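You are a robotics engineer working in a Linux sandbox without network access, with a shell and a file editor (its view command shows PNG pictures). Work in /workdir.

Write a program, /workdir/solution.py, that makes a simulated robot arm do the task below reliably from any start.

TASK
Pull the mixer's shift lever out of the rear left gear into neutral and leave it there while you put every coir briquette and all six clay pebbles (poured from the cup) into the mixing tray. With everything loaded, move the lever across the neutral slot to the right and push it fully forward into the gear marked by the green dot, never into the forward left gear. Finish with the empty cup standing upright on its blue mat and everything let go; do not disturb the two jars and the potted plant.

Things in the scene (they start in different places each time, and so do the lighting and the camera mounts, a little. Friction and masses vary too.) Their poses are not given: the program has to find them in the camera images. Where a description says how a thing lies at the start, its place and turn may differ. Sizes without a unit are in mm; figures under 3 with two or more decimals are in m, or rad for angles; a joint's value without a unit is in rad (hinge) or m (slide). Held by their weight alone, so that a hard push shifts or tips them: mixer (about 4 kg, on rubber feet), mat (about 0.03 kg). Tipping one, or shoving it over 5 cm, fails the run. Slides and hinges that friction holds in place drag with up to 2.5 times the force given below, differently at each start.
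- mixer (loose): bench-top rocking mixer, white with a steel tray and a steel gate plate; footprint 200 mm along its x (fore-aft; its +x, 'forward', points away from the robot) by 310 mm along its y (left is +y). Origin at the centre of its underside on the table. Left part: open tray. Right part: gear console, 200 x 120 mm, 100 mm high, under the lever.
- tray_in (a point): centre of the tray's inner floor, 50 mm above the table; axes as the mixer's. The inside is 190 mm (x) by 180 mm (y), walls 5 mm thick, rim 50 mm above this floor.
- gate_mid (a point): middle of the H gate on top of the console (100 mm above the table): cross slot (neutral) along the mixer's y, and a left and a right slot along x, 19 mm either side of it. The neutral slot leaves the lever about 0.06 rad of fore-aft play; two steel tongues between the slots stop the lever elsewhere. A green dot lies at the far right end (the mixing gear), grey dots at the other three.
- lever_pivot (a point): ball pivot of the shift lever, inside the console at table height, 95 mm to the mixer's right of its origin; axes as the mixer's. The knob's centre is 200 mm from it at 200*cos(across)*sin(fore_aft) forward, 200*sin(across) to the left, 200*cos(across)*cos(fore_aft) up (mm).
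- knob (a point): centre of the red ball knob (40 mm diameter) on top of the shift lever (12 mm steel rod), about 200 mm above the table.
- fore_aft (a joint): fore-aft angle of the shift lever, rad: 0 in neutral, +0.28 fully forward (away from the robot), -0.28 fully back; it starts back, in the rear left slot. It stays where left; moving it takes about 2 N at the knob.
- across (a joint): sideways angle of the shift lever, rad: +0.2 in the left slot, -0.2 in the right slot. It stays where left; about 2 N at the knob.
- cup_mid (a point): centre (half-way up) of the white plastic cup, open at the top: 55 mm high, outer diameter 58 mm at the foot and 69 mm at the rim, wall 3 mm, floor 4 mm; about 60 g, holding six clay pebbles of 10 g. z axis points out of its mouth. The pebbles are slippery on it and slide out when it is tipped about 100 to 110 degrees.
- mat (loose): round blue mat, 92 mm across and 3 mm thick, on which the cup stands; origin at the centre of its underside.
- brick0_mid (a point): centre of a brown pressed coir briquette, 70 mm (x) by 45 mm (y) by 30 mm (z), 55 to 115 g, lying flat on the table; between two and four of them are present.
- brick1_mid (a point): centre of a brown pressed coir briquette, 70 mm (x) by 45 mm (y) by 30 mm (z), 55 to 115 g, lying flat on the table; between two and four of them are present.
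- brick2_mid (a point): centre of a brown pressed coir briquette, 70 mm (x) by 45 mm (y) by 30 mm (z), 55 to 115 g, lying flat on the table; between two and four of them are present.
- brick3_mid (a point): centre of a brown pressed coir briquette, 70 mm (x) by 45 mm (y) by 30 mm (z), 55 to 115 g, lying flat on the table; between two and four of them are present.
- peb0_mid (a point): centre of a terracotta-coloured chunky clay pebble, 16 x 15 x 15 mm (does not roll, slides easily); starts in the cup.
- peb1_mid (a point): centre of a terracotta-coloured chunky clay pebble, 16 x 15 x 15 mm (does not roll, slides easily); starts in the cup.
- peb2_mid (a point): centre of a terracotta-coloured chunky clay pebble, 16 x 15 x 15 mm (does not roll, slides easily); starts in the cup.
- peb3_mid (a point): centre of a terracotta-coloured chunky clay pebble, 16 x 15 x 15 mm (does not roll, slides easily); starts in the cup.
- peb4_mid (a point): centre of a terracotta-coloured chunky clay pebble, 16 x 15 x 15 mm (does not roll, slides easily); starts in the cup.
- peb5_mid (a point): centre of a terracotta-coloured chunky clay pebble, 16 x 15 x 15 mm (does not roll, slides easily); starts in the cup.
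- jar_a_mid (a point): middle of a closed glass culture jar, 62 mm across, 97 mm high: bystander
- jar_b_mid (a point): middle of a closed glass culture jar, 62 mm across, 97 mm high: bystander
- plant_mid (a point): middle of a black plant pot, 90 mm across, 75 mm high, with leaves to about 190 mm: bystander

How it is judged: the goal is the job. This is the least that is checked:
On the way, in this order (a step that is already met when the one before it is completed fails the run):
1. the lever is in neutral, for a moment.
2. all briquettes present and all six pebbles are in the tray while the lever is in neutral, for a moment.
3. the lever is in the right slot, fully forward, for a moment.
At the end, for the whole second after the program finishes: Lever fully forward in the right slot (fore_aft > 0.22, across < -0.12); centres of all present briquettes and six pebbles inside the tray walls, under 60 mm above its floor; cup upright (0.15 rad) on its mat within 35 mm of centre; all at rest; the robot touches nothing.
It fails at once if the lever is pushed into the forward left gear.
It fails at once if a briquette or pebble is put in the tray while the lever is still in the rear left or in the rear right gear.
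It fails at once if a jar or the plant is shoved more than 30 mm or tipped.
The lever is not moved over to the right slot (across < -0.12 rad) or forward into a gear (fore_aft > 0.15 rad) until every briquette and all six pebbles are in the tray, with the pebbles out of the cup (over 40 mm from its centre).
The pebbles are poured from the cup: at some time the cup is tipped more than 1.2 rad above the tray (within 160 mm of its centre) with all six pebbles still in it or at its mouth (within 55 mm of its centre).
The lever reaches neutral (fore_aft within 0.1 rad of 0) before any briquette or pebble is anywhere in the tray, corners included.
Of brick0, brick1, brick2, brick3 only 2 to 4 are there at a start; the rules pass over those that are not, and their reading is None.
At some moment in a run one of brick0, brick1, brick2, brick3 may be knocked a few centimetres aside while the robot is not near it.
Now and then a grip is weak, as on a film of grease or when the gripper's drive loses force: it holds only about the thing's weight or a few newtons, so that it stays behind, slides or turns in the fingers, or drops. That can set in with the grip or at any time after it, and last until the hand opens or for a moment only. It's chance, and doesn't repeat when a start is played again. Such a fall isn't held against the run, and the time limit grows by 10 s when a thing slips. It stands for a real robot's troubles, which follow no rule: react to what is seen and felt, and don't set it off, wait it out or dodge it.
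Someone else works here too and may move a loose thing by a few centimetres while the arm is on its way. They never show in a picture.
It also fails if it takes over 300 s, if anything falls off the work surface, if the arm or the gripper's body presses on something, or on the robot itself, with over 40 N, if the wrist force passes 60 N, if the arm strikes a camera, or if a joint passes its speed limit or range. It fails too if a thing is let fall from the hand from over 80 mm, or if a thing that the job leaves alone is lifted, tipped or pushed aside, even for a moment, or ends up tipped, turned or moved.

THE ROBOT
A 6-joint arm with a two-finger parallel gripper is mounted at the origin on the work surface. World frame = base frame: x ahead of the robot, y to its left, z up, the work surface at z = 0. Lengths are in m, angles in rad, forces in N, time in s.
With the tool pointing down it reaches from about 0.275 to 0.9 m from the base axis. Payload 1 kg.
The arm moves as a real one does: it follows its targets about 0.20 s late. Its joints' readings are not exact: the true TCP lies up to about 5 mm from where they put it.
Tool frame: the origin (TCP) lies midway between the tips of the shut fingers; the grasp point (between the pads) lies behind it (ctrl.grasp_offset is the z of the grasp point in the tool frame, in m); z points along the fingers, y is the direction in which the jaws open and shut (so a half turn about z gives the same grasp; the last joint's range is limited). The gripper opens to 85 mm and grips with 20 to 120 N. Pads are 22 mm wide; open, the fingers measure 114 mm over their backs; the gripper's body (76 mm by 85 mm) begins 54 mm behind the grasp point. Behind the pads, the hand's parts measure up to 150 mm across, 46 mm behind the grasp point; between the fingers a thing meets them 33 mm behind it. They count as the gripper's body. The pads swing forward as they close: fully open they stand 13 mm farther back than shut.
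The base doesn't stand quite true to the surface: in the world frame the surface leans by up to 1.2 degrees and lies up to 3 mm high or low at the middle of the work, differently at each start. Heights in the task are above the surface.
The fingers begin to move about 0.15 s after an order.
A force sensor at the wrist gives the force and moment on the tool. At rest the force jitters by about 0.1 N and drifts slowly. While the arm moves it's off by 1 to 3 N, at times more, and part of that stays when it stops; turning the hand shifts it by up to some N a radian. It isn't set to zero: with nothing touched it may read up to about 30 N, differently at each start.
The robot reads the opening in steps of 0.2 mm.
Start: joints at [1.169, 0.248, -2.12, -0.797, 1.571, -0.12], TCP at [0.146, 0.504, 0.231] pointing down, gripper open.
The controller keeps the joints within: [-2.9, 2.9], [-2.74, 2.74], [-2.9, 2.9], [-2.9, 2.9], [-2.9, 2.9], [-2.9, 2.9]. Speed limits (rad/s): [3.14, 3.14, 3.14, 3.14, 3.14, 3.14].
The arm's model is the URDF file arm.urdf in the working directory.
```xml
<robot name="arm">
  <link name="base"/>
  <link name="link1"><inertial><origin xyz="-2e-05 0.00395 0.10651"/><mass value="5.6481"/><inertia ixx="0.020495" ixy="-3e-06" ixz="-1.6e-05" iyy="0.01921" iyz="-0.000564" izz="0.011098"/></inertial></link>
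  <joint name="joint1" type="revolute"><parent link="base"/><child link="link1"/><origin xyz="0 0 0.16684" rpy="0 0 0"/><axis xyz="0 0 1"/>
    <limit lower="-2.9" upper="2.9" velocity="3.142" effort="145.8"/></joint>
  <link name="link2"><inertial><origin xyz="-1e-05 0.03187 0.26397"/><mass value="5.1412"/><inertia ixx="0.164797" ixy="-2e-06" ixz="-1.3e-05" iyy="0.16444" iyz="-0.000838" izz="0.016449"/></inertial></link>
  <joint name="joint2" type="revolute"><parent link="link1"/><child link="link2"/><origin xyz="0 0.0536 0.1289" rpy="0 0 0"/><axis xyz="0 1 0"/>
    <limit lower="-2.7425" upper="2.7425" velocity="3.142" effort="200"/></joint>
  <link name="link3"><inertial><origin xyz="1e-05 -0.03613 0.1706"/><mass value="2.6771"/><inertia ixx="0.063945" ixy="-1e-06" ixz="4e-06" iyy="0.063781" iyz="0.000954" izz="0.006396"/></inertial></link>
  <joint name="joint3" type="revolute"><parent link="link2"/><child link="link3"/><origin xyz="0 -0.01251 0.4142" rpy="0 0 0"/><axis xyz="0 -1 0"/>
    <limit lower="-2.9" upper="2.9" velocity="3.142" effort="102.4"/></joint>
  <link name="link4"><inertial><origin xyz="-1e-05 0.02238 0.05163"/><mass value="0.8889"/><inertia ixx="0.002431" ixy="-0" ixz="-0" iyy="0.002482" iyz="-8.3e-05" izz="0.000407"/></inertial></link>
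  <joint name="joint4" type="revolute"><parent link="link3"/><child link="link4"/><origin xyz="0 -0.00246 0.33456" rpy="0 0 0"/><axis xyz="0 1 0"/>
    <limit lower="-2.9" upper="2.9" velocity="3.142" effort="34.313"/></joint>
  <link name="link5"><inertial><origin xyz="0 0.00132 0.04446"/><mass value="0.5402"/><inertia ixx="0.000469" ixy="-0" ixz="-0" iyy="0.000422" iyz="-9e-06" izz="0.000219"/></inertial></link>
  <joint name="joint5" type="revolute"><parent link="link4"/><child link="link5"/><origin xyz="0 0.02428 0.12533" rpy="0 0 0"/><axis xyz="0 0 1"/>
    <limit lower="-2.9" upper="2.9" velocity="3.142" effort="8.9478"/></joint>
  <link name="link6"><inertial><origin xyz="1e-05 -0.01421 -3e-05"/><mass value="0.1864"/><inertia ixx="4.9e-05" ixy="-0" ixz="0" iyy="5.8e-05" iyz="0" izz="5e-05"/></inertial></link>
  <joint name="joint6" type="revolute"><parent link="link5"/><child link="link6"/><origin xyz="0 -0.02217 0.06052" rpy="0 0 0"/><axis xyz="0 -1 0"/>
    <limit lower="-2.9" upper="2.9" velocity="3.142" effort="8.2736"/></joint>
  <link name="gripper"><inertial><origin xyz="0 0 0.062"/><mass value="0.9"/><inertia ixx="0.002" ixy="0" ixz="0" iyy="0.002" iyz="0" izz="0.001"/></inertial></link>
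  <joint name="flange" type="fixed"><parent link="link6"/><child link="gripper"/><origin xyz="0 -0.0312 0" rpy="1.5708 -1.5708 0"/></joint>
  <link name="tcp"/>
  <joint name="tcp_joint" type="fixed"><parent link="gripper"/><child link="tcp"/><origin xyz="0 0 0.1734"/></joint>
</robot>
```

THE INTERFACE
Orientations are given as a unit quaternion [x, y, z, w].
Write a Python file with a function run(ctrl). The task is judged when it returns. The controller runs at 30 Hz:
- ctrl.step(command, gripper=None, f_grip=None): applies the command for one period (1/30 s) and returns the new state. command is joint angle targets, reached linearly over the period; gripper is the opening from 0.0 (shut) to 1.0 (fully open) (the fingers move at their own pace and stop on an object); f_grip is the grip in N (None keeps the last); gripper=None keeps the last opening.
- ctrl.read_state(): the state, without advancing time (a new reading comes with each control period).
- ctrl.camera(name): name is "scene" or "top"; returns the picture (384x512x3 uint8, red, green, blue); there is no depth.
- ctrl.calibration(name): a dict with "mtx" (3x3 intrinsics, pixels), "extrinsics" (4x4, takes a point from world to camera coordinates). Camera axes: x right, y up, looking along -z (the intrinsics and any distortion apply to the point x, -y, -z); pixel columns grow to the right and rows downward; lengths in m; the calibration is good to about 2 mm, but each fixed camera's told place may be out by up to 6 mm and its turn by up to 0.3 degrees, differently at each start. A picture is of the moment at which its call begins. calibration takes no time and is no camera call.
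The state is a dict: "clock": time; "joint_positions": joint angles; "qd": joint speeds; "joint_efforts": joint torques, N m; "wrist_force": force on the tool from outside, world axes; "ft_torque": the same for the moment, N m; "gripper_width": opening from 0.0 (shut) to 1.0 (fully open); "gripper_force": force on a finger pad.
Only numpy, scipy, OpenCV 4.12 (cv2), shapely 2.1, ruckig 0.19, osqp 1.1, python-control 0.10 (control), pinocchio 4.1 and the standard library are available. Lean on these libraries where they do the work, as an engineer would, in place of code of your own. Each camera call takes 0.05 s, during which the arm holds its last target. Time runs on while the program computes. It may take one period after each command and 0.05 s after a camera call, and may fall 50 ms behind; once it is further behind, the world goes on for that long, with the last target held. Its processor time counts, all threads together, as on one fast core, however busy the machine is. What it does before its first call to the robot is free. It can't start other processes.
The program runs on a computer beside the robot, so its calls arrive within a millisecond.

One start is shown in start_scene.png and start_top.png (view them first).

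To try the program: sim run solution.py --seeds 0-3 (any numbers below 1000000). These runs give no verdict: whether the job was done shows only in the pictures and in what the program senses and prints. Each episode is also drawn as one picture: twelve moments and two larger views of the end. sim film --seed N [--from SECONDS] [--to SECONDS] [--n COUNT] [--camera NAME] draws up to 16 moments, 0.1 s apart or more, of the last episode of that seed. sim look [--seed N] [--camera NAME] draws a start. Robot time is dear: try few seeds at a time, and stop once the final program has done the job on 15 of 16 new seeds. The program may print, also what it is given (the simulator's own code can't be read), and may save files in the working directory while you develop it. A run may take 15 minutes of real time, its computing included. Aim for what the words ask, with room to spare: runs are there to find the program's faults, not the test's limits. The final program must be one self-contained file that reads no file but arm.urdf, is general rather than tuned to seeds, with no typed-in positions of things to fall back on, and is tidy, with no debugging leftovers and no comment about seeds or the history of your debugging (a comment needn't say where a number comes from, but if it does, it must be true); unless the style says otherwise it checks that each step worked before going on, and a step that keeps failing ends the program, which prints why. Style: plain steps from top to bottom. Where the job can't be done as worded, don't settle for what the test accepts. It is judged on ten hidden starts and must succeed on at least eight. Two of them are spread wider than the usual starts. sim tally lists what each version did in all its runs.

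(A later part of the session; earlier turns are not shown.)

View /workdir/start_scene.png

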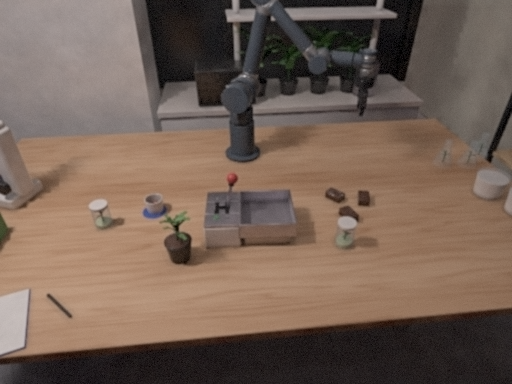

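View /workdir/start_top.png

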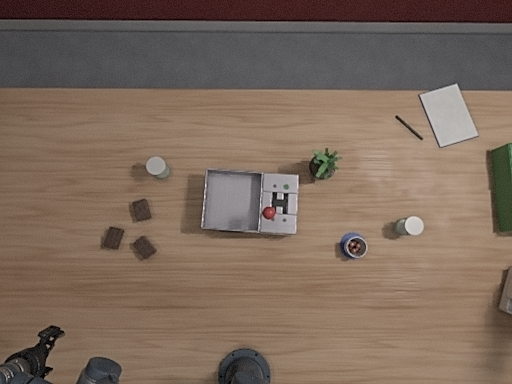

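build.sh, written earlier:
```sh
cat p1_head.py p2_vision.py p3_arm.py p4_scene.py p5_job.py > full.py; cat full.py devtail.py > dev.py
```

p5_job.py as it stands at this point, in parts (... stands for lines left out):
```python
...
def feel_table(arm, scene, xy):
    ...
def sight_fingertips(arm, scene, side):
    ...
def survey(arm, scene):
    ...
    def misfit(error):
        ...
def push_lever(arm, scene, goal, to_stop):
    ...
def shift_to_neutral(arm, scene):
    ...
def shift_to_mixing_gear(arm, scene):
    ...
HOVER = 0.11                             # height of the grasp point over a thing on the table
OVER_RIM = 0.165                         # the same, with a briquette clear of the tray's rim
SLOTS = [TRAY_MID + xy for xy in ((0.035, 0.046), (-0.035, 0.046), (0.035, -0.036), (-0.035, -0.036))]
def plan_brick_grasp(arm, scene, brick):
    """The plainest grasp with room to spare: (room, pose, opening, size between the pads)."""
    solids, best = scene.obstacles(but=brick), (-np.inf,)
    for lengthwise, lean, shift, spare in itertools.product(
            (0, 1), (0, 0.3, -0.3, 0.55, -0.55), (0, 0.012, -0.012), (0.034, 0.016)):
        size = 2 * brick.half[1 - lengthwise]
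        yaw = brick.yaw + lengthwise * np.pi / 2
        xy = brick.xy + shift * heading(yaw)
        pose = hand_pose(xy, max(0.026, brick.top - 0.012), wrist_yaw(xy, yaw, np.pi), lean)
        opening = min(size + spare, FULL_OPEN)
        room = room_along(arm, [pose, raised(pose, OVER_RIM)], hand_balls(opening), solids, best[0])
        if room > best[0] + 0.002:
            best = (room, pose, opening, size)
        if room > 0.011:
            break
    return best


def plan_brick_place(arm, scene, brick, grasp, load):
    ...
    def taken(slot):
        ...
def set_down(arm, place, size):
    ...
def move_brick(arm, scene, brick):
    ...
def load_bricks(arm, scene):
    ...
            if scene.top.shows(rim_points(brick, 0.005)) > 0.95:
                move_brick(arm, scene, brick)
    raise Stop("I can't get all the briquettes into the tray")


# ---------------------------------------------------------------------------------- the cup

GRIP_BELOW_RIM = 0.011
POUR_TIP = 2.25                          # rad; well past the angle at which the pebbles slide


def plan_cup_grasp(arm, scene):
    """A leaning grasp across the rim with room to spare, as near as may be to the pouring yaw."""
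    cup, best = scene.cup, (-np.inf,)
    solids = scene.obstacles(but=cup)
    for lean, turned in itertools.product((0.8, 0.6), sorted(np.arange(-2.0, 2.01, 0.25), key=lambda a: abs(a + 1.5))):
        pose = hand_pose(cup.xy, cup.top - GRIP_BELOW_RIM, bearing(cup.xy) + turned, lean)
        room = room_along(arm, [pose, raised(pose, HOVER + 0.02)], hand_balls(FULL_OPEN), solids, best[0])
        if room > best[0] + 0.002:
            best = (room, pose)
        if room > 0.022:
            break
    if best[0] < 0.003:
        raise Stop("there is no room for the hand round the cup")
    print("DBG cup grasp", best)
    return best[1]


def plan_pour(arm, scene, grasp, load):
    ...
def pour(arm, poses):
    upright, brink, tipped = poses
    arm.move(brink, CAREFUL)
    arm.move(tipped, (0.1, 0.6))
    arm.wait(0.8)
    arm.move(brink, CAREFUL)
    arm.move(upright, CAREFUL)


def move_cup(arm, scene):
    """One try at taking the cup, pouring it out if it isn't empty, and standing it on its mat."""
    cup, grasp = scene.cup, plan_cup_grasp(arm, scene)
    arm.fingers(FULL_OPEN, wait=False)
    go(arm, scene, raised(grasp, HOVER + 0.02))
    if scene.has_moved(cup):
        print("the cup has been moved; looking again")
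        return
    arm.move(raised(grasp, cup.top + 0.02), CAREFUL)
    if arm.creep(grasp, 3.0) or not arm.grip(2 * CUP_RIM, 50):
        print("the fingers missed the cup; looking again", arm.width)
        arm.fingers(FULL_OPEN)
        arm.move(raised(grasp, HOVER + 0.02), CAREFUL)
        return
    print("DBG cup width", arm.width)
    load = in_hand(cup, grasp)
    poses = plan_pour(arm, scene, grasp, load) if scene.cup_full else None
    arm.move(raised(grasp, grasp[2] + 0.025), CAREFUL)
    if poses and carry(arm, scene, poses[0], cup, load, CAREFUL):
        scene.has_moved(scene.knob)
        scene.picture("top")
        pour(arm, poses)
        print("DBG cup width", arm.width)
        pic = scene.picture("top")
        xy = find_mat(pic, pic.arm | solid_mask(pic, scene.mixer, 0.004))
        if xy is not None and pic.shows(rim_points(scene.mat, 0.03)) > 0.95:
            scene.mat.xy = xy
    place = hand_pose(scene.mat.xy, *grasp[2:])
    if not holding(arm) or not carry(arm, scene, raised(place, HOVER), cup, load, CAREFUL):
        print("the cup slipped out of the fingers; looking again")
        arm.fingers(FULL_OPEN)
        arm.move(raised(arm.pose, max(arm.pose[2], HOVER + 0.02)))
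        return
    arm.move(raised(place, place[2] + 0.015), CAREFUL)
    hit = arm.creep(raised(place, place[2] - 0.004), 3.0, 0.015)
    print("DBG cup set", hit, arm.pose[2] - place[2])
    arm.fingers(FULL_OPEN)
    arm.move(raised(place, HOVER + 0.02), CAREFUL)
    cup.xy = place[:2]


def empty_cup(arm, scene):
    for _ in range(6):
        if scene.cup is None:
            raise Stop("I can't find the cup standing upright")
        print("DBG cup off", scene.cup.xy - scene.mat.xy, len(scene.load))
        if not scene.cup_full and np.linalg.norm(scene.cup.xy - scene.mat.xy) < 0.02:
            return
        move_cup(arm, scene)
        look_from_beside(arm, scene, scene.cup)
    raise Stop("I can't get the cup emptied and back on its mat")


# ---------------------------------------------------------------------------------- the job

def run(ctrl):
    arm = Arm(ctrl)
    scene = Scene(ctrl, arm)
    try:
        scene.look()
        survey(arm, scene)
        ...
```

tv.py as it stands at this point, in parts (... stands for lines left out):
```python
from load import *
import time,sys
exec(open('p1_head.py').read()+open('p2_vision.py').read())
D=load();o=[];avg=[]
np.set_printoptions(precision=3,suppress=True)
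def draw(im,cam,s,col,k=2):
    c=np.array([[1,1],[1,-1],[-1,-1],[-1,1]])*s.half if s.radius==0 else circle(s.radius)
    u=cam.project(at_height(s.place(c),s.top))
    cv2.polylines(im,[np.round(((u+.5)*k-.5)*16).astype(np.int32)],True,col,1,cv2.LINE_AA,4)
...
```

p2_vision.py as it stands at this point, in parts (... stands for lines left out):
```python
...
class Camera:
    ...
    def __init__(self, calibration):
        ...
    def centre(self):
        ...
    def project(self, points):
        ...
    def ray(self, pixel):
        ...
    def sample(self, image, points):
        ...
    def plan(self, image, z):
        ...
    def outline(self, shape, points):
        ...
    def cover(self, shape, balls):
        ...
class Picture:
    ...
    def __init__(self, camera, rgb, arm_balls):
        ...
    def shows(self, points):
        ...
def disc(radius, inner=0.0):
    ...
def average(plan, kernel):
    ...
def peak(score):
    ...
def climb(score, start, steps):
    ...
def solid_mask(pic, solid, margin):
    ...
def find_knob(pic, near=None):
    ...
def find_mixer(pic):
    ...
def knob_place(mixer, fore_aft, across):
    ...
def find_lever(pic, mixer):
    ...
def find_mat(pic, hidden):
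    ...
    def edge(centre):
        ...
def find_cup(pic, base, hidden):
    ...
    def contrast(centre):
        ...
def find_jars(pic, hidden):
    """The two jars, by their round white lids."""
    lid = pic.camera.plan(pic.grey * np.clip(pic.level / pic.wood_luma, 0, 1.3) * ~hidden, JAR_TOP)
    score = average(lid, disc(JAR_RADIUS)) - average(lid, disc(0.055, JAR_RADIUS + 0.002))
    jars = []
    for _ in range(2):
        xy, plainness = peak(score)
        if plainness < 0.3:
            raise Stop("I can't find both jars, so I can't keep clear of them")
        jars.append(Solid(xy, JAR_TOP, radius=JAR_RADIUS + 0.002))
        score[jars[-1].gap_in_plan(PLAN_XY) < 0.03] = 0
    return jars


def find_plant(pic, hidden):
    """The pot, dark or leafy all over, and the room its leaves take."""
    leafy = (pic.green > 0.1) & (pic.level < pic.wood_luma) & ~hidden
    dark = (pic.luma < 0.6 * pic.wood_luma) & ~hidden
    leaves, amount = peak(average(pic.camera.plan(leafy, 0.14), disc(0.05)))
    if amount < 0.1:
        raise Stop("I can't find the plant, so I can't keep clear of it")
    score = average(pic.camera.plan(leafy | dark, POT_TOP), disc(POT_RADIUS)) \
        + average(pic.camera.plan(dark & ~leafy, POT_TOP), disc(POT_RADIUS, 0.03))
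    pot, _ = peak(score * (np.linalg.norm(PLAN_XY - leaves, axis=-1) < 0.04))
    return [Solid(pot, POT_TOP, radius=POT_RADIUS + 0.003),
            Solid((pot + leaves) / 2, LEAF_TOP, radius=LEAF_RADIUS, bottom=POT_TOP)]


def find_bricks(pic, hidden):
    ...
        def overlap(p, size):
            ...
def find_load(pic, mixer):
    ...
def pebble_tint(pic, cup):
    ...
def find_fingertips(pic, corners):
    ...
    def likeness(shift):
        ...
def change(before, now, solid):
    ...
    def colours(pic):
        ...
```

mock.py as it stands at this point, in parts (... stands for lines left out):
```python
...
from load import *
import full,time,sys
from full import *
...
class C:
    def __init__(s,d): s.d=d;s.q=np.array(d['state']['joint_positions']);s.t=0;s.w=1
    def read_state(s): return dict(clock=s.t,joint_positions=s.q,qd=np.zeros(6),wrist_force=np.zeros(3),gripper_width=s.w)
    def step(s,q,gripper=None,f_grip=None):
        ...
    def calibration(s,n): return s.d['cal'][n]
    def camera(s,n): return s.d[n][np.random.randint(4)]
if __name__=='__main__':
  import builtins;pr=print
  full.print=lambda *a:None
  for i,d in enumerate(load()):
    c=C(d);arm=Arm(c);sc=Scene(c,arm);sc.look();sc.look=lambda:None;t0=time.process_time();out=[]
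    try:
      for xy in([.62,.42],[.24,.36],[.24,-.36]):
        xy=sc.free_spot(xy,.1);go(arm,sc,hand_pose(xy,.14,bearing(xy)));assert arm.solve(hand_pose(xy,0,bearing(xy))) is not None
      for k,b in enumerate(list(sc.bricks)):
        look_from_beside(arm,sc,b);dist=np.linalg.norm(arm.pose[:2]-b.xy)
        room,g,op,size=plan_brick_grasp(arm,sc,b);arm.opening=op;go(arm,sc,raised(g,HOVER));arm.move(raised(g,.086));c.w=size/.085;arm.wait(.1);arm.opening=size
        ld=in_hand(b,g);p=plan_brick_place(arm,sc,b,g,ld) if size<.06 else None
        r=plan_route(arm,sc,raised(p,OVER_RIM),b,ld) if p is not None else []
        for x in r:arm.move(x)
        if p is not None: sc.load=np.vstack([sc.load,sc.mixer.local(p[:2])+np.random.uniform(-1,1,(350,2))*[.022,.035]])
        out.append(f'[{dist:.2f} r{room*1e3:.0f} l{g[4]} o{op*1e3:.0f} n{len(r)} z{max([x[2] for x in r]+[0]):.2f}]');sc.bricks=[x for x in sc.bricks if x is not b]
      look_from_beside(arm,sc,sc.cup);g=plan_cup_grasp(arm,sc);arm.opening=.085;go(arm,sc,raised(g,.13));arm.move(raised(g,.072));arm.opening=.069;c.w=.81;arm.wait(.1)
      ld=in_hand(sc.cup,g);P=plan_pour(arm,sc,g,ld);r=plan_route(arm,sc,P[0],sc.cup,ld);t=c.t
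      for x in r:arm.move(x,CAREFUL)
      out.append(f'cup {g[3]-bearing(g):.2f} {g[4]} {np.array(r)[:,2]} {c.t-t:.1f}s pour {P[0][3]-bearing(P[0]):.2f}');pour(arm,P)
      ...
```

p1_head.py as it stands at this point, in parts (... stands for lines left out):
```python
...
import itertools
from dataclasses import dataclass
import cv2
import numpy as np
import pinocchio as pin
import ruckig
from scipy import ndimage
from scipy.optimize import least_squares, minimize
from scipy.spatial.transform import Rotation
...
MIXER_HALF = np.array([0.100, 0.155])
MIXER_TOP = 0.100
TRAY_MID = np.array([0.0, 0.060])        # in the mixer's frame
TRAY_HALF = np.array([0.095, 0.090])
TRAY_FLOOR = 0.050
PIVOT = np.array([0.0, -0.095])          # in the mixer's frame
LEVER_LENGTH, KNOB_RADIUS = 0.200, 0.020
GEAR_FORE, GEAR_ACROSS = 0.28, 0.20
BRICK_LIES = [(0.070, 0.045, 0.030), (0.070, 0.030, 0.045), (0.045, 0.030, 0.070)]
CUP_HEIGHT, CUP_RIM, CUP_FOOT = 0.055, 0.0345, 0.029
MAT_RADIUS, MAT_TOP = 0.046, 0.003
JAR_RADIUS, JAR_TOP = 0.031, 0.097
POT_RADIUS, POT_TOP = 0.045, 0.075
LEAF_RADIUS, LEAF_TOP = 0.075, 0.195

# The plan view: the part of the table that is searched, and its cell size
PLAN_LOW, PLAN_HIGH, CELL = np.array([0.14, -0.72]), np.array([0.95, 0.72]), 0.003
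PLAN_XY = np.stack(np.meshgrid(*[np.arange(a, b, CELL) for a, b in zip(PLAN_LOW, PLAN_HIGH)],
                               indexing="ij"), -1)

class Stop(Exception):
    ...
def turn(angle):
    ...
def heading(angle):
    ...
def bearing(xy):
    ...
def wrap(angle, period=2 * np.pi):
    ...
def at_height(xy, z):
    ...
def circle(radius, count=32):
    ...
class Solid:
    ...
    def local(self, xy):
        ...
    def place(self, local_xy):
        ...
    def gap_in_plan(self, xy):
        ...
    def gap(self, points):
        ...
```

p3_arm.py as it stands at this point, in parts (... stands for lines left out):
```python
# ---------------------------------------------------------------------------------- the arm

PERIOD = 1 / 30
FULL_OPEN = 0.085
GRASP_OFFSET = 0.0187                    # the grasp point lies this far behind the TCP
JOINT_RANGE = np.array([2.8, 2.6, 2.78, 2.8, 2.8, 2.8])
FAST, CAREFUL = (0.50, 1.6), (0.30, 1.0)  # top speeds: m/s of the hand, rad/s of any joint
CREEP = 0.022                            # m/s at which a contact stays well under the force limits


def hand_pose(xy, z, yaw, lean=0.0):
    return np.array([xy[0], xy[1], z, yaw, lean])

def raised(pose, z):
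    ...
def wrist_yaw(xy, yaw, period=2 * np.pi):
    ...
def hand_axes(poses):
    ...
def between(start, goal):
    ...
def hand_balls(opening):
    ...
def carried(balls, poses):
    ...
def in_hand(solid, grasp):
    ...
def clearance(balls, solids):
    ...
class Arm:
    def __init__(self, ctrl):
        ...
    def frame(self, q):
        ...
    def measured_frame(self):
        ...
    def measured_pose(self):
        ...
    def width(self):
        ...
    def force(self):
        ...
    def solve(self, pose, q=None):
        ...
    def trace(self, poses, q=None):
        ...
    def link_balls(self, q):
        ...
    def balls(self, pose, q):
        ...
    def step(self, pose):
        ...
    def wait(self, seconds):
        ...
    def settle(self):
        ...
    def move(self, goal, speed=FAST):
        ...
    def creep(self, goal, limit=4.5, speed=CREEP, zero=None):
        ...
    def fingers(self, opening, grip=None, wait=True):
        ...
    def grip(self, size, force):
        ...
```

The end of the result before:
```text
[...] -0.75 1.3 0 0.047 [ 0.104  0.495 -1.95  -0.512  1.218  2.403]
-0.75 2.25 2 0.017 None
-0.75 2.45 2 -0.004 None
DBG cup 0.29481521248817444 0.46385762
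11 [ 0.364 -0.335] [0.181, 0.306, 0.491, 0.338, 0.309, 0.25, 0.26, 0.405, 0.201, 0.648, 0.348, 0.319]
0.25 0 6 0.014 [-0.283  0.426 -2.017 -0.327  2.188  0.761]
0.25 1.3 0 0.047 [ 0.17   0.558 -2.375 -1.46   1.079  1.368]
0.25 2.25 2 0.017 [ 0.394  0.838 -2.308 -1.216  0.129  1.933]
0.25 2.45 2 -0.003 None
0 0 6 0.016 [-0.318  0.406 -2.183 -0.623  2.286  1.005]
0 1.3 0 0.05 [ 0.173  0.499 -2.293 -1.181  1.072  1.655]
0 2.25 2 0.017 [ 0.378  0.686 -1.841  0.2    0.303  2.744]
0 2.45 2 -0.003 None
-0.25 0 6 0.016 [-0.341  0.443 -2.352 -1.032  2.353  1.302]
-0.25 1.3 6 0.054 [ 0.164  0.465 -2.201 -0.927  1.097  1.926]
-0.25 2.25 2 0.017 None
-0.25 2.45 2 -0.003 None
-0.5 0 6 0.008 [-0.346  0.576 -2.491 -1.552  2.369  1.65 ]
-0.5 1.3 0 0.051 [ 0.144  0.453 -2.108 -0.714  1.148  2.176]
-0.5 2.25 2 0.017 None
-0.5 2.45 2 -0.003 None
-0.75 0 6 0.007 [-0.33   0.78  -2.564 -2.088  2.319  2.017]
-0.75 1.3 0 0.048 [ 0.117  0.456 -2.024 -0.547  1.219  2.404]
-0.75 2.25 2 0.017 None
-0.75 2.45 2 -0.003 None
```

```bash
cd /workdir; python - <<'E'
s=open('p5_job.py').read()
a=s.index("GRIP_BELOW_RIM = ");b=s.index("def pour(")
s=s[:a]+'''CUP_GRIP_HEIGHT = MAT_TOP + CUP_HEIGHT - 0.011
POUR_LEAN = 0.85                         # the hand's lean with the cup upright in it
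POUR_TIP = 2.2                           # well past the angle at which the pebbles slide
OVER_CUP = 0.13


def plan_cup_pose(arm, scene, xy, lean):
    """The hand's pose round the rim of the cup standing at xy, with room to spare; or None."""
    solids, best = scene.obstacles(but=scene.cup), (0.002, None)
    for turned in sorted(np.arange(-2.6, 2.61, 0.2), key=lambda a: abs(a + 1.45)):
        pose = hand_pose(xy, CUP_GRIP_HEIGHT, bearing(xy) + turned, lean)
        room = room_along(arm, [pose, raised(pose, OVER_CUP)], hand_balls(FULL_OPEN), solids, best[0])
        if room > best[0] + 0.002:
            best = (room, pose)
        if room > 0.018:
            break
    print("DBG cup pose", best)
    return best[1]


def plan_pour(arm, scene, load):
    """Three poses over the tray: cup upright, about to spill, and tipped right over, away from the lever."""
    middle, best = scene.mixer.place(TRAY_MID), (0.002, None)
    balls = np.vstack([hand_balls(arm.width), load])
    for back, first, last in itertools.product((0.012, -0.005, -0.02), (-0.2, 0.1), (0.1, 0.2, 0.0)):
        yaw = bearing(middle) - np.pi / 2
        poses = [hand_pose(middle + back * heading(yaw), z, yaw + turned, POUR_LEAN - tip)
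                 for z, turned, tip in ((0.185, first, 0), (0.155, last, 1.3), (0.146, last, POUR_TIP))]
        room = room_along(arm, poses, balls, scene.obstacles(but=scene.cup), best[0])
        if room > best[0] + 0.002:
            best = (room, poses)
        if room > 0.012:
            break
    print("DBG pour", best)
    if best[1] is None:
        raise Stop("there is no room to tip the cup over the tray")
    return best[1]


'''+s[b:]
a=s.index("def move_cup(");b=s.index("def empty_cup(")
s=s[:a]+'''def move_cup(arm, scene):
    """One try at taking the cup, pouring it out if it isn't empty, and standing it on its mat.

    Where the leaning hand doesn't fit, the cup goes by way of an open place, in an upright hand.
    """
    cup = scene.cup
    grasp = plan_cup_pose(arm, scene, cup.xy, POUR_LEAN) if scene.cup_full else None
    pouring = grasp is not None
    if not pouring:
        grasp = plan_cup_pose(arm, scene, cup.xy, 0.0)
    if grasp is None:
        raise Stop("there is no room for the hand round the cup")
    arm.fingers(FULL_OPEN, wait=False)
    go(arm, scene, raised(grasp, OVER_CUP))
    if scene.has_moved(cup):
        print("the cup has been moved; looking again")
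        return
    load = in_hand(cup, grasp)
    arm.move(raised(grasp, cup.top + 0.02), CAREFUL)
    if arm.creep(grasp, 3.0) or not arm.grip(2 * CUP_RIM, 50):
        print("the fingers missed the cup; looking again", arm.width)
        arm.fingers(FULL_OPEN)
        arm.move(raised(grasp, OVER_CUP), CAREFUL)
        return
    print("DBG cup width", arm.width)
    poses = plan_pour(arm, scene, load) if pouring else None
    arm.move(raised(grasp, grasp[2] + 0.025), CAREFUL)
    if pouring and carry(arm, scene, poses[0], cup, load, CAREFUL):
        scene.has_moved(scene.knob)
        scene.picture("top")
        pour(arm, poses)
        print("DBG cup width", arm.width)
        scene.picture("scene")
        pic = scene.picture("top")
        xy = find_mat(pic, pic.arm | solid_mask(pic, scene.mixer, 0.004))
        if xy is not None and pic.shows(rim_points(scene.mat, 0.03)) > 0.95:
            scene.mat.xy = xy
    place = plan_cup_pose(arm, scene, scene.mat.xy, grasp[4]) if pouring or not scene.cup_full else None
    if place is None:
        place = plan_cup_pose(arm, scene, scene.free_spot(cup.xy, 0.14), grasp[4])
    if place is None:
        raise Stop("there is no room to stand the cup down")
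    if not holding(arm) or not carry(arm, scene, raised(place, place[2] + 0.04), cup, load, CAREFUL):
        print("the cup slipped out of the fingers; looking again")
        arm.fingers(FULL_OPEN)
        arm.move(raised(arm.pose, max(arm.pose[2], OVER_CUP)))
        return
    arm.move(raised(place, place[2] + 0.015), CAREFUL)
    hit = arm.creep(raised(place, place[2] - 0.006), 3.0, 0.015)
    print("DBG cup set", hit, arm.pose[2] - place[2])
    arm.fingers(FULL_OPEN)
    arm.move(raised(place, OVER_CUP), CAREFUL)
    cup.xy = place[:2]


'''+s[b:]
s=s.replace("""        if room > best[0] + 0.002:
            best = (room, pose, opening, size)
        if room > 0.011:""","""        if lengthwise and best[0] > 0.004:
            break
        if room > best[0] + 0.002:
            best = (room, pose, opening, size)
        if room > 0.010:""")
open('p5_job.py','w').write(s)
s=open('p2_vision.py').read()
s=s.replace("radius=JAR_RADIUS + 0.002))","radius=JAR_RADIUS + 0.005))").replace("radius=POT_RADIUS + 0.003","radius=POT_RADIUS + 0.005")
open('p2_vision.py','w').write(s)
s=open('mock.py').read()
s=s.replace("plan_cup_grasp(arm,sc)","plan_cup_pose(arm,sc,sc.cup.xy,POUR_LEAN)").replace("plan_pour(arm,sc,g,ld)","plan_pour(arm,sc,ld)").replace("pour {P[0][3]-bearing(P[0]):.2f}');pour(arm,P)","pour {P[0][3]-bearing(P[0]):.2f} {arm.solve(P[2])}');t=c.t;pour(arm,P);out.append(f'{c.t-t:.1f}')")
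open('mock.py','w').write(s)
E
sed -i 's/LEAF_TOP = 0.075/LEAF_TOP = 0.064/' p1_head.py; sh build.sh; python mock.py | cut -c1-260
```

```text
0 cpu2.2 [0.10 r36 l0.0 o79 n4 z0.17] [0.13 r35 l0.0 o79 n3 z0.17] [0.09 r64 l0.0 o79 n3 z0.17] cup -1.40 0.85 [0.17  0.185] 2.0s pour -1.48 [ 0.543  0.712 -2.02  -0.521  0.277  2.229] 11.8
1 cpu3.0 [0.16 r77 l0.0 o79 n3 z0.17] [0.14 r15 l0.0 o79 n4 z0.17] [0.09 r62 l0.0 o79 n4 z0.17] [0.11 r162 l0.0 o79 n3 z0.17] cup 0.60 0.85 [0.17  0.185] 5.4s pour -1.75 [ 0.165  0.875 -1.77  -0.658  0.242  1.999] 9.4
2 cpu3.0 [0.16 r41 l0.0 o79 n3 z0.17] [0.11 r59 l0.0 o79 n4 z0.21] [0.14 r162 l0.0 o79 n3 z0.17] cup -2.20 0.85 [0.28  0.28  0.185] 3.4s pour -1.75 [ 0.328  0.841 -1.844 -0.669  0.245  2.028] 9.7
3 cpu3.9 [0.13 r92 l0.0 o79 n3 z0.17] [0.10 r55 l0.0 o79 n3 z0.17] [0.14 r68 l0.0 o79 n3 z0.17] [0.11 r52 l0.0 o79 n4 z0.21] cup 0.80 0.85 [0.17  0.185] 3.9s pour -1.45 [ 0.322  0.755 -2.023 -0.682  0.256  2.111] 11.1
4 cpu3.2 [0.11 r37 l0.0 o79 n3 z0.17] [0.09 r93 l0.0 o79 n3 z0.17] [0.09 r62 l0.0 o79 n4 z0.17] [0.07 r105 l0.0 o79 n3 z0.17] cup -1.40 0.85 [0.28  0.28  0.185] 3.4s pour -1.75 [ 0.336  0.814 -1.9   -0.675  0.248  2.052] 9.9
5 cpu1.6 [0.17 r55 l0.0 o79 n3 z0.17] [0.13 r72 l0.0 o79 n3 z0.17] cup -1.40 0.85 [0.17  0.185] 2.2s pour -1.75 [ 0.362  0.811 -1.907 -0.676  0.248  2.055] 10.0
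6 cpu3.4 [0.14 r42 l0.0 o79 n3 z0.17] [0.11 r80 l0.0 o79 n3 z0.17] [0.12 r51 l0.0 o79 n4 z0.17] [0.10 r75 l0.0 o79 n4 z0.17] cup -1.40 0.85 [0.17  0.185] 2.6s pour -1.78 [ 0.283  0.828 -1.791 -0.516  0.257  2.118] 10.4
7 cpu2.8 [0.19 r36 l0.0 o79 n3 z0.17] [0.10 r88 l0.0 o79 n4 z0.17] cup -1.40 0.85 [0.17  0.185] 2.3s pour -1.45 [ 0.436  0.716 -2.1   -0.679  0.262  2.152] 11.6
8 cpu2.1 [0.14 r49 l0.0 o79 n4 z0.17] [0.11 r121 l0.0 o79 n3 z0.17] cup -1.40 0.85 [0.17  0.185] 2.7s pour -1.45 [ 0.279  0.82  -1.887 -0.674  0.247  2.046] 10.3
9 cpu3.5 [0.13 r35 l0.0 o79 n3 z0.21] [0.11 r47 l0.0 o79 n3 z0.17] [0.11 r69 l0.0 o79 n3 z0.17] cup -1.40 0.85 [0.21  0.21  0.21  0.185] 4.4s pour -1.75 [ 0.452  0.769 -1.993 -0.681  0.254  2.096] 10.4
10 cpu2.7 [0.10 r43 l0.0 o79 n3 z0.28] [0.08 r104 l0.0 o79 n3 z0.17] [0.08 r34 l0.0 o79 n3 z0.17] cup -1.40 0.85 [0.17  0.185] 2.2s pour -1.78 [ 0.217  0.77  -1.907 -0.523  0.265  2.171] 10.9
11 cpu4.4 [0.12 r49 l0.0 o79 n3 z0.17] [0.12 r82 l0.0 o79 n3 z0.17] [0.14 r73 l0.0 o79 n3 z0.17] cup -1.40 0.85 [0.21  0.21  0.21  0.185] 4.3s pour -1.75 [ 0.357  0.674 -2.181 -0.671  0.271  2.202] 11.5
12 cpu4.5 [0.15 r111 l0.0 o79 n3 z0.17] [0.18 r6 l0.0 o85 n0 z0.00] [0.12 r54 l0.0 o79 n4 z0.21] [0.10 r148 l0.0 o79 n3 z0.17] cup -1.40 0.85 [0.21  0.21  0.21  0.185] 4.4s pour -1.75 [ 0.363  0.751 -2.03  -0.682  0.256  2.114] 10.6
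13 cpu2.4 [0.11 r38 l0.0 o79 n3 z0.17] [0.11 r43 l0.0 o79 n3 z0.17] [0.08 r95 l0.0 o79 n4 z0.17] cup -1.40 0.85 [0.17  0.185] 2.5s pour -1.75 [ 0.454  0.834 -1.858 -0.671  0.246  2.034] 9.8
14 cpu2.6 [0.11 r29 l0.0 o79 n3 z0.28] [0.12 r73 l0.0 o79 n3 z0.17] [0.10 r96 l0.0 o79 n3 z0.17] cup -0.40 0.85 [0.17  0.185] 2.5s pour -1.45 [ 0.328  0.746 -2.041 -0.682  0.257  2.12 ] 11.2
15 cpu1.8 [0.10 r75 l0.0 o79 n3 z0.21] [0.11 r78 l0.0 o79 n3 z0.17] cup -1.40 0.85 [0.17  0.185] 2.5s pour -1.78 [ 0.413  0.689 -2.062 -0.518  0.282  2.253] 11.6
16 cpu2.4 [0.08 r75 l0.0 o79 n3 z0.17] [0.12 r86 l0.0 o79 n3 z0.17] cup -1.60 0.85 [0.28  0.28  0.185] 3.6s pour -1.75 [ 0.409  0.802 -1.926 -0.678  0.249  2.064] 10.0
17 cpu2.7 [0.12 r78 l0.0 o79 n3 z0.17] [0.13 r42 l0.0 o79 n4 z0.17] [0.11 r103 l0.0 o79 n3 z0.17] cup 1.40 0.85 [0.17  0.185] 6.7s pour -1.75 [ 0.283  0.798 -1.935 -0.678  0.25   2.068] 10.1
18 cpu3.9 [0.17 r63 l0.0 o79 n3 z0.17] [0.09 r50 l0.0 o79 n4 z0.17] [0.10 r79 l0.0 o79 n4 z0.17] cup -1.40 0.85 [0.17  0.185] 2.0s pour -1.75 [ 0.308  0.697 -2.136 -0.676  0.266  2.174] 11.2
19 cpu2.9 [0.16 r33 l0.0 o79 n3 z0.28] [0.10 r66 l0.0 o79 n4 z0.21] cup -1.40 0.85 [0.17  0.185] 2.5s pour -1.75 [ 0.403  0.735 -2.063 -0.681  0.259  2.132] 10.8
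20 cpu4.3 [0.10 r56 l0.0 o79 n3 z0.21] [0.11 r31 l0.0 o79 n3 z0.17] [0.17 r76 l0.0 o79 n3 z0.17] [0.15 r23 l0.0 o79 n3 z0.17] cup -1.40 0.85 [0.21  0.21  0.21  0.185] 4.6s pour -1.78 [ 0.524  0.728 -1.99  -0.523  0.273  2.213] 11.3
21 cpu3.7 [0.10 r123 l0.0 o79 n3 z0.17] [0.10 r60 l0.0 o79 n3 z0.17] [0.12 r11 l0.3 o61 n4 z0.17] [0.13 r126 l0.0 o79 n3 z0.17] cup -1.40 0.85 [0.28  0.28  0.185] 3.6s pour -1.78 [ 0.457  0.775 -1.897 -0.523  0.265  2.166] 10.8
22 cpu2.0 [0.13 r17 l0.0 o79 n4 z0.17] [0.13 r89 l0.0 o79 n3 z0.17] cup -1.40 0.85 [0.17  0.185] 2.3s pour -1.48 [ 0.222  0.764 -1.919 -0.523  0.267  2.177] 11.3
23 cpu2.5 [0.12 r117 l0.0 o79 n4 z0.21] [0.11 r36 l0.0 o79 n3 z0.17] cup -1.40 0.85 [0.17  0.185] 2.5s pour -1.78 [ 0.495  0.738 -1.97  -0.523  0.271  2.202] 11.2
24 cpu4.1 [0.14 r12 l-0.55 o61 n3 z0.17] [0.10 r85 l0.0 o79 n3 z0.17] [0.10 r162 l0.0 o79 n3 z0.17] [0.06 r82 l0.0 o79 n4 z0.17] cup -2.00 0.85 [0.28  0.28  0.185] 3.5s pour -1.48 [ 0.275  0.749 -1.948 -0.524  0.269  2.191] 11.5
25 cpu3.9 [0.19 r38 l0.0 o79 n3 z0.17] [0.08 r83 l0.0 o79 n4 z0.17] [0.14 r44 l0.0 o79 n3 z0.21] [0.11 r103 l0.0 o79 n3 z0.17] cup -1.40 0.85 [0.17  0.185] 2.2s pour -1.45 [ 0.274  0.679 -2.17  -0.672  0.27   2.195] 12.0
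26 cpu2.1 [0.12 r65 l0.0 o79 n3 z0.17] [0.09 r112 l0.0 o79 n3 z0.17] cup -1.40 0.85 [0.17  0.185] 2.3s pour -1.45 [ 0.313  0.777 -1.978 -0.681  0.253  2.088] 10.8
27 cpu3.7 [0.15 r52 l0.0 o79 n3 z0.17] [0.11 r98 l0.0 o79 n3 z0.17] [0.09 r12 l-0.3 o61 n3 z0.17] cup -1.40 0.85 [0.21  0.21  0.21  0.185] 4.2s pour -1.75 [ 0.419  0.726 -2.08  -0.68   0.261  2.141] 10.9
28 cpu3.7 [0.13 r9 l0.0 o61 n3 z0.17] [0.12 r79 l0.0 o79 n3 z0.17] [0.12 r112 l0.0 o79 n3 z0.17] cup -1.80 0.85 [0.28  0.28  0.185] 3.6s pour -1.75 [ 0.323  0.741 -2.05  -0.681  0.258  2.125] 10.7
29 cpu3.0 [0.14 r77 l0.0 o79 n3 z0.17] [0.13 r67 l0.0 o79 n3 z0.17] cup -2.20 0.85 [0.28  0.28  0.185] 3.6s pour -1.75 [ 0.334  0.704 -2.123 -0.678  0.265  2.166] 11.1
```

```bash
cd /workdir; python - <<'E'
s=open('p5_job.py').read()
s=s.replace("""    arm.move(tipped, (0.1, 0.6))
    arm.wait(0.8)
    arm.move(brink, CAREFUL)
    arm.move(upright, CAREFUL)""","""    arm.move(tipped, CAREFUL)
    arm.wait(0.8)
    arm.move(brink)
    arm.move(upright)""")
open('p5_job.py','w').write(s)
E
sed -i 's/(0.30, 1.0)  #/(0.30, 1.2)  #/' p3_arm.py; sh build.sh; sim run dev.py --seeds 0
```

```text
seed 0: stopped at 200.40 s: the program stopped with an error, or used up its computing time (200.4 s, 1.48 s of it while the program computed)
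  peaks (forces smoothed over 0.04 s; joint_speed as a share of its limit): {'wrist_N': 26.01, 'joint_speed': 0.51}; upsets: ['brick0 knocked at 52.8 s']
  printed:
    Traceback (most recent call last):
      File "/workdir/dev.py", line 1217, in run
        _os.makedirs('logs', exist_ok=True); _pk.dump((pics, np.array(log)), open(f'logs/{tag}.pkl', 'wb'))
                                             ~~~~~~~~^^^^^^^^^^^^^^^^^^^^^^^^^^^^^^^^^^^^^^^^^^^^^^^^^^^^^^
    OSError: [Errno 27] File too large
    tag 8846
    DBG cup 0.2944547235965729 0.49419132
    DBG tips [-2.3307  0.1739] 0.9560078637986135
    DBG tips [-0.1139 -0.289 ] 0.949961136111444
    DBG table [[ 0.4851  0.2701  0.0054]
     [ 0.245   0.3601  0.0062]
     [ 0.245  -0.3601 -0.0018]] 0.0008551627291128433 0.011091590519145383 0.0019690873982064175
    DBG t 18.8
    DBG cup 0.2936985194683075 0.49428955
    DBG lever [-0.2528  0.184 ]
    DBG change 0.21 0.0
    DBG push False [-2.3507  0.9124  2.6801]
    DBG push end False [-2.2033  0.7164  2.2753] -0.00015224640405285018
    DBG cup 0.293790727853775 0.5046405
    DBG lever [-0.0003  0.1866]
    DBG t 34.0417
    DBG cup 0.2933838367462158 0.4957032
    DBG bricks 4 0 [ 0.6266 -0.083 ] [0.0003 0.1863]
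    DBG grasp 0.052503997317953965 [ 0.4321 -0.2968  0.026   0.7729  0.    ] 0.079 Solid(xy=array([ 0.4321, -0.2968]), top=0.03, half=(0.035, 0.0225), yaw=np.float64(0.7729042848243216), radius=0.0, bottom=-0.05)
    DBG change 0.03 0.0
    DBG change 0.217 0.017
    DBG set False -0.0050000000000000044 0.044311475409836064
    DBG cup 0.29388749599456787 0.49683714
    DBG bricks 3 370 [ 0.6266 -0.0829] [0.0008 0.186 ]
    DBG grasp 0.014628906799544903 [ 0.5552 -0.3112  0.026  -0.9804  0.    ] 0.079 Solid(xy=array([ 0.5552, -0.3112]), top=0.03, half=(0.035, 0.0225), yaw=np.float64(2.161199007327635), radius=0.0, bottom=-0.05)
    DBG change 0.03 0.0
    the briquette slipped out of the fingers; looking again
    DBG cup 0.2930835783481598 0.49282998
    DBG bricks 4 360 [ 0.6266 -0.083 ] [0.0004 0.1863]
    DBG grasp 0.012280814076788566 [ 0.5633 -0.3155  0.026  -0.8314  0.    ] 0.079 Solid(xy=array([ 0.5552, -0.3066]), top=0.03, half=(0.035, 0.0225), yaw=np.float64(2.31016956178044), radius=0.0, bottom=-0.05)
    DBG change 0.03 0.0
    DBG change 0.217 0.009
    DBG set True 0.00151409657609404 0.0436784543325527
    DBG cup 0.2946288585662842 0.49394903
    DBG bricks 2 752 [ 0.6267 -0.0829] [0.0004 0.1851]
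    DBG grasp 0.12099938028135691 [0.3919 0.3662 0.026  0.0096 0.    ] 0.079 Solid(xy=array([0.3919, 0.3662]), top=0.03, half=(0.035, 0.0225), yaw=np.float64(0.00960867636739628), radius=0.0, bottom=-0.05)
    DBG change 0.03 0.0
    DBG change 0.217 0.0
    DBG set True 0.0016759854892296894 0.0436784543325527
    DBG cup 0.2882634699344635 0.50547546
    DBG bricks 1 1129 [ 0.6268 -0.0829] [-0.0005  0.1858]
    DBG grasp 0.11223684367558029 [0.5466 0.4518 0.026  1.795  0.    ] 0.079 Solid(xy=array([0.5466, 0.4518]), top=0.03, half=(0.035, 0.0225), yaw=np.float64(1.7950465552168147), radius=0.0, bottom=-0.05)
    DBG change 0.03 0.0
    DBG change 0.217 0.003
    DBG set True 0.0013128106931842853 0.04383670960187354
    DBG cup 0.2936733067035675 0.5126272
    DBG t 102.8417
    DBG cup off [0.0081 0.0085] 1494
    DBG cup pose (np.float64(0.020374492311552094), array([0.6394, 0.2934, 0.047 , 1.0302, 0.85  ]))
    DBG change 0.058 0.0
    DBG cup width 0.0661507025761124
    DBG pour (np.float64(0.012215666633667431), [array([ 0.6398, -0.0039,  0.185 , -1.8081,  0.85  ]), array([ 0.6398, -0.0039,  0.155 , -1.5081, -0.45  ]), array([ 0.6398, -0.0039,  0.146 , -1.5081, -1.35  ])])
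    DBG change 0.217 0.0
    DBG cup width 0.06583419203747072
    DBG cup pose (np.float64(0.022057976361268893), array([0.6318, 0.2856, 0.047 , 1.2245, 0.85  ]))
    DBG cup set True 0.002114306916472193
    DBG cup 0.23914127051830292 0.028620515
    DBG cup off [ 0.0026 -0.0017] 1684
    DBG t 132.7417
    DBG lever [-0.0191  0.3569]
    DBG change 0.207 0.0
    DBG push True [-8.5782  1.0081 -1.0937]
    DBG cup 0.28232160210609436 0.025915936
    DBG cup 0.28302377462387085 0.025487669
    DBG lever [-0.0164  0.1069]
    DBG change 0.219 0.0
    DBG push True [-8.5537  1.7966  4.0858]
    DBG cup 0.2815589904785156 0.026141534
    DBG lever [-0.0151  0.1079]
    DBG change 0.219 0.0
    DBG push True [-8.6204  1.404   4.4066]
    DBG cup 0.28276774287223816 0.025769273
    DBG lever [-0.0147  0.108 ]
    DBG change 0.219 0.0
    DBG push True [-8.4657  1.2306  4.4297]
    DBG cup 0.283113032579422 0.026885085
    DBG lever [-0.0155  0.1075]
    DBG change 0.219 0.0
    DBG push True [-8.8066  1.6547  4.3341]
    DBG cup 0.2823750078678131 0.025122456
    DBG lever [-0.0165  0.1085]
    DBG change 0.219 0.0
    DBG push True [-8.7411  1.3529  4.0337]
    DBG cup 0.28171852231025696 0.026676487
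    DBG lever [-0.0165  0.1087]
    DBG change 0.219 0.0
    DBG push True [-8.7921  1.4864  4.508 ]
    DBG cup 0.2825096547603607 0.026249103
    stopped: the lever won't go into the mixing gear
seed 0 drawn, picture: /workdir/pics/film_32_0.png
1 run
```

View /workdir/pics/film_32_0.png

```bash
cd /workdir; ls -la logs; sim film --seed 0 --from 104 --to 146 --n 16
```

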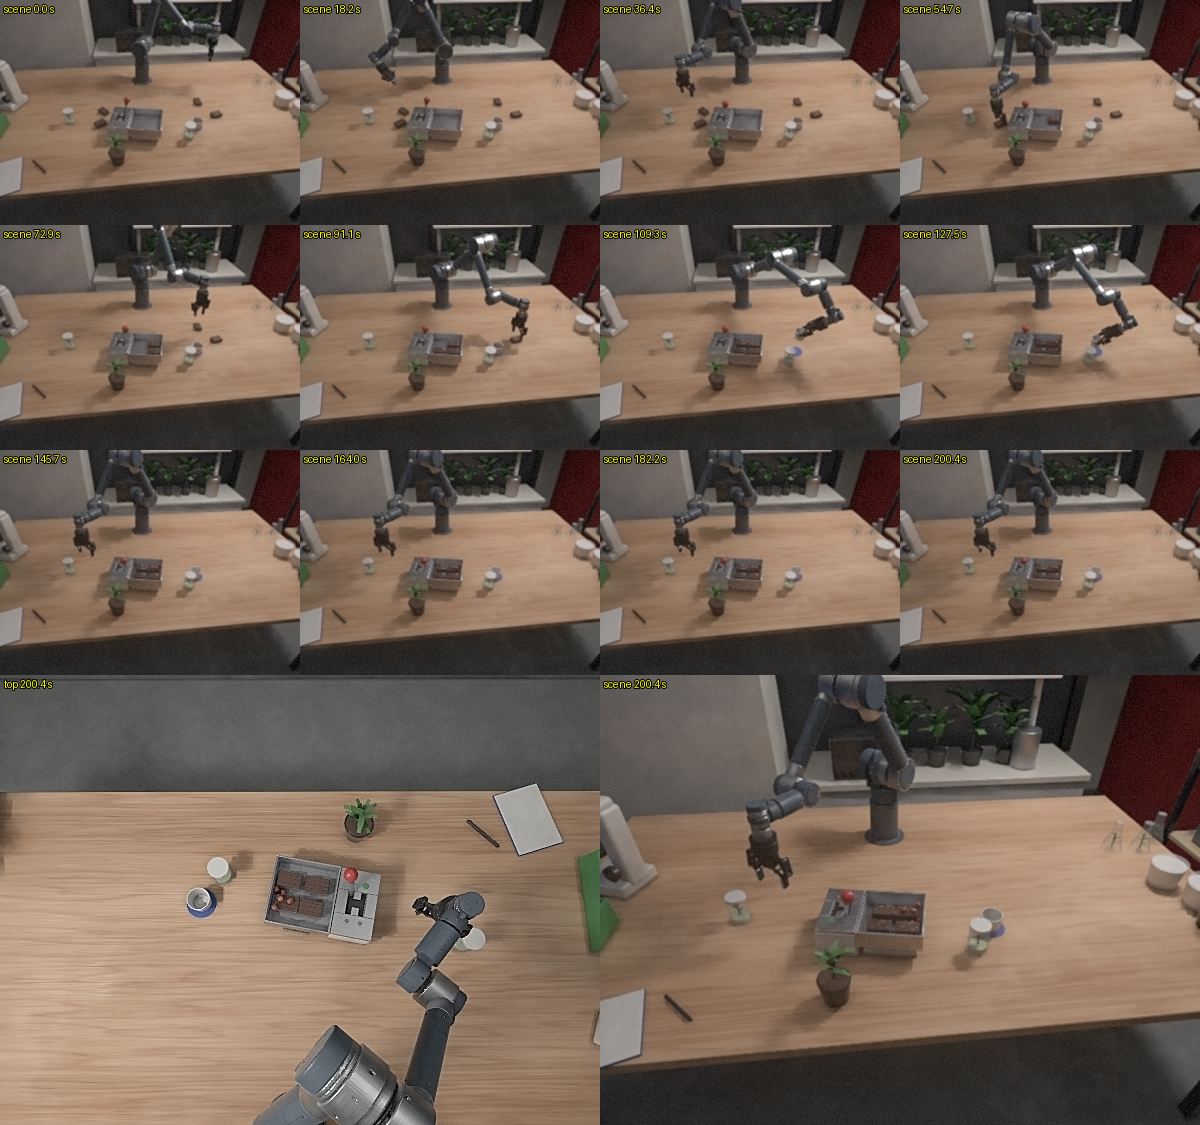

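```text
total 65544
drwxr-xr-x 2 agent agent     4096 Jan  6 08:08 .
drwxr-xr-x 5 agent agent     4096 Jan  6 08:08 ..
-rw-r--r-- 1 agent agent 67108864 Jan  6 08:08 8846.pkl
picture: /workdir/pics/part_0_0.png
```

View /workdir/pics/part_0_0.png

```bash
cd /workdir; sim film --seed 0 --from 54 --to 60 --n 12; sim film --seed 0 --from 116 --to 121.5 --n 12 --camera top
```

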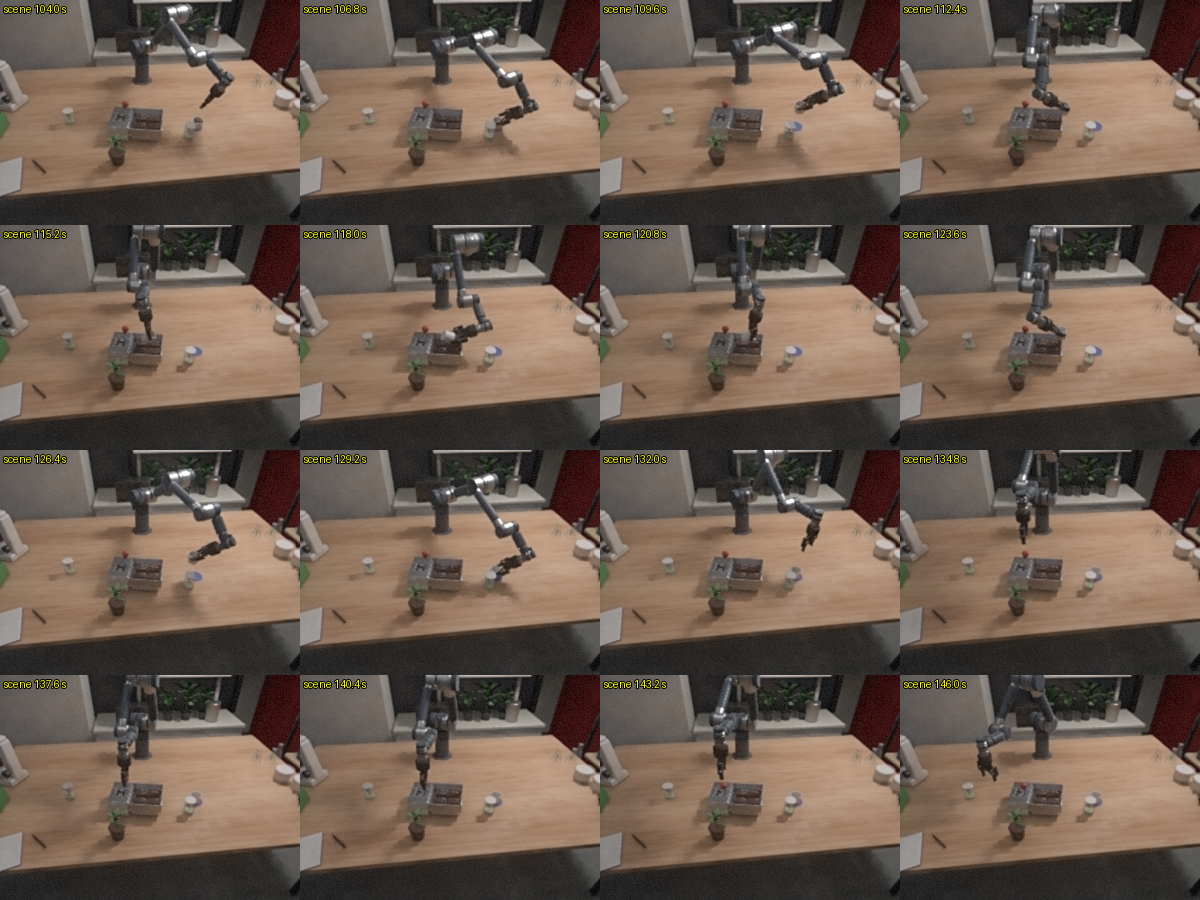

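```text
picture: /workdir/pics/part_1_0.png
picture: /workdir/pics/part_2_0.png
```

View /workdir/pics/part_1_0.png

View /workdir/pics/part_2_0.png

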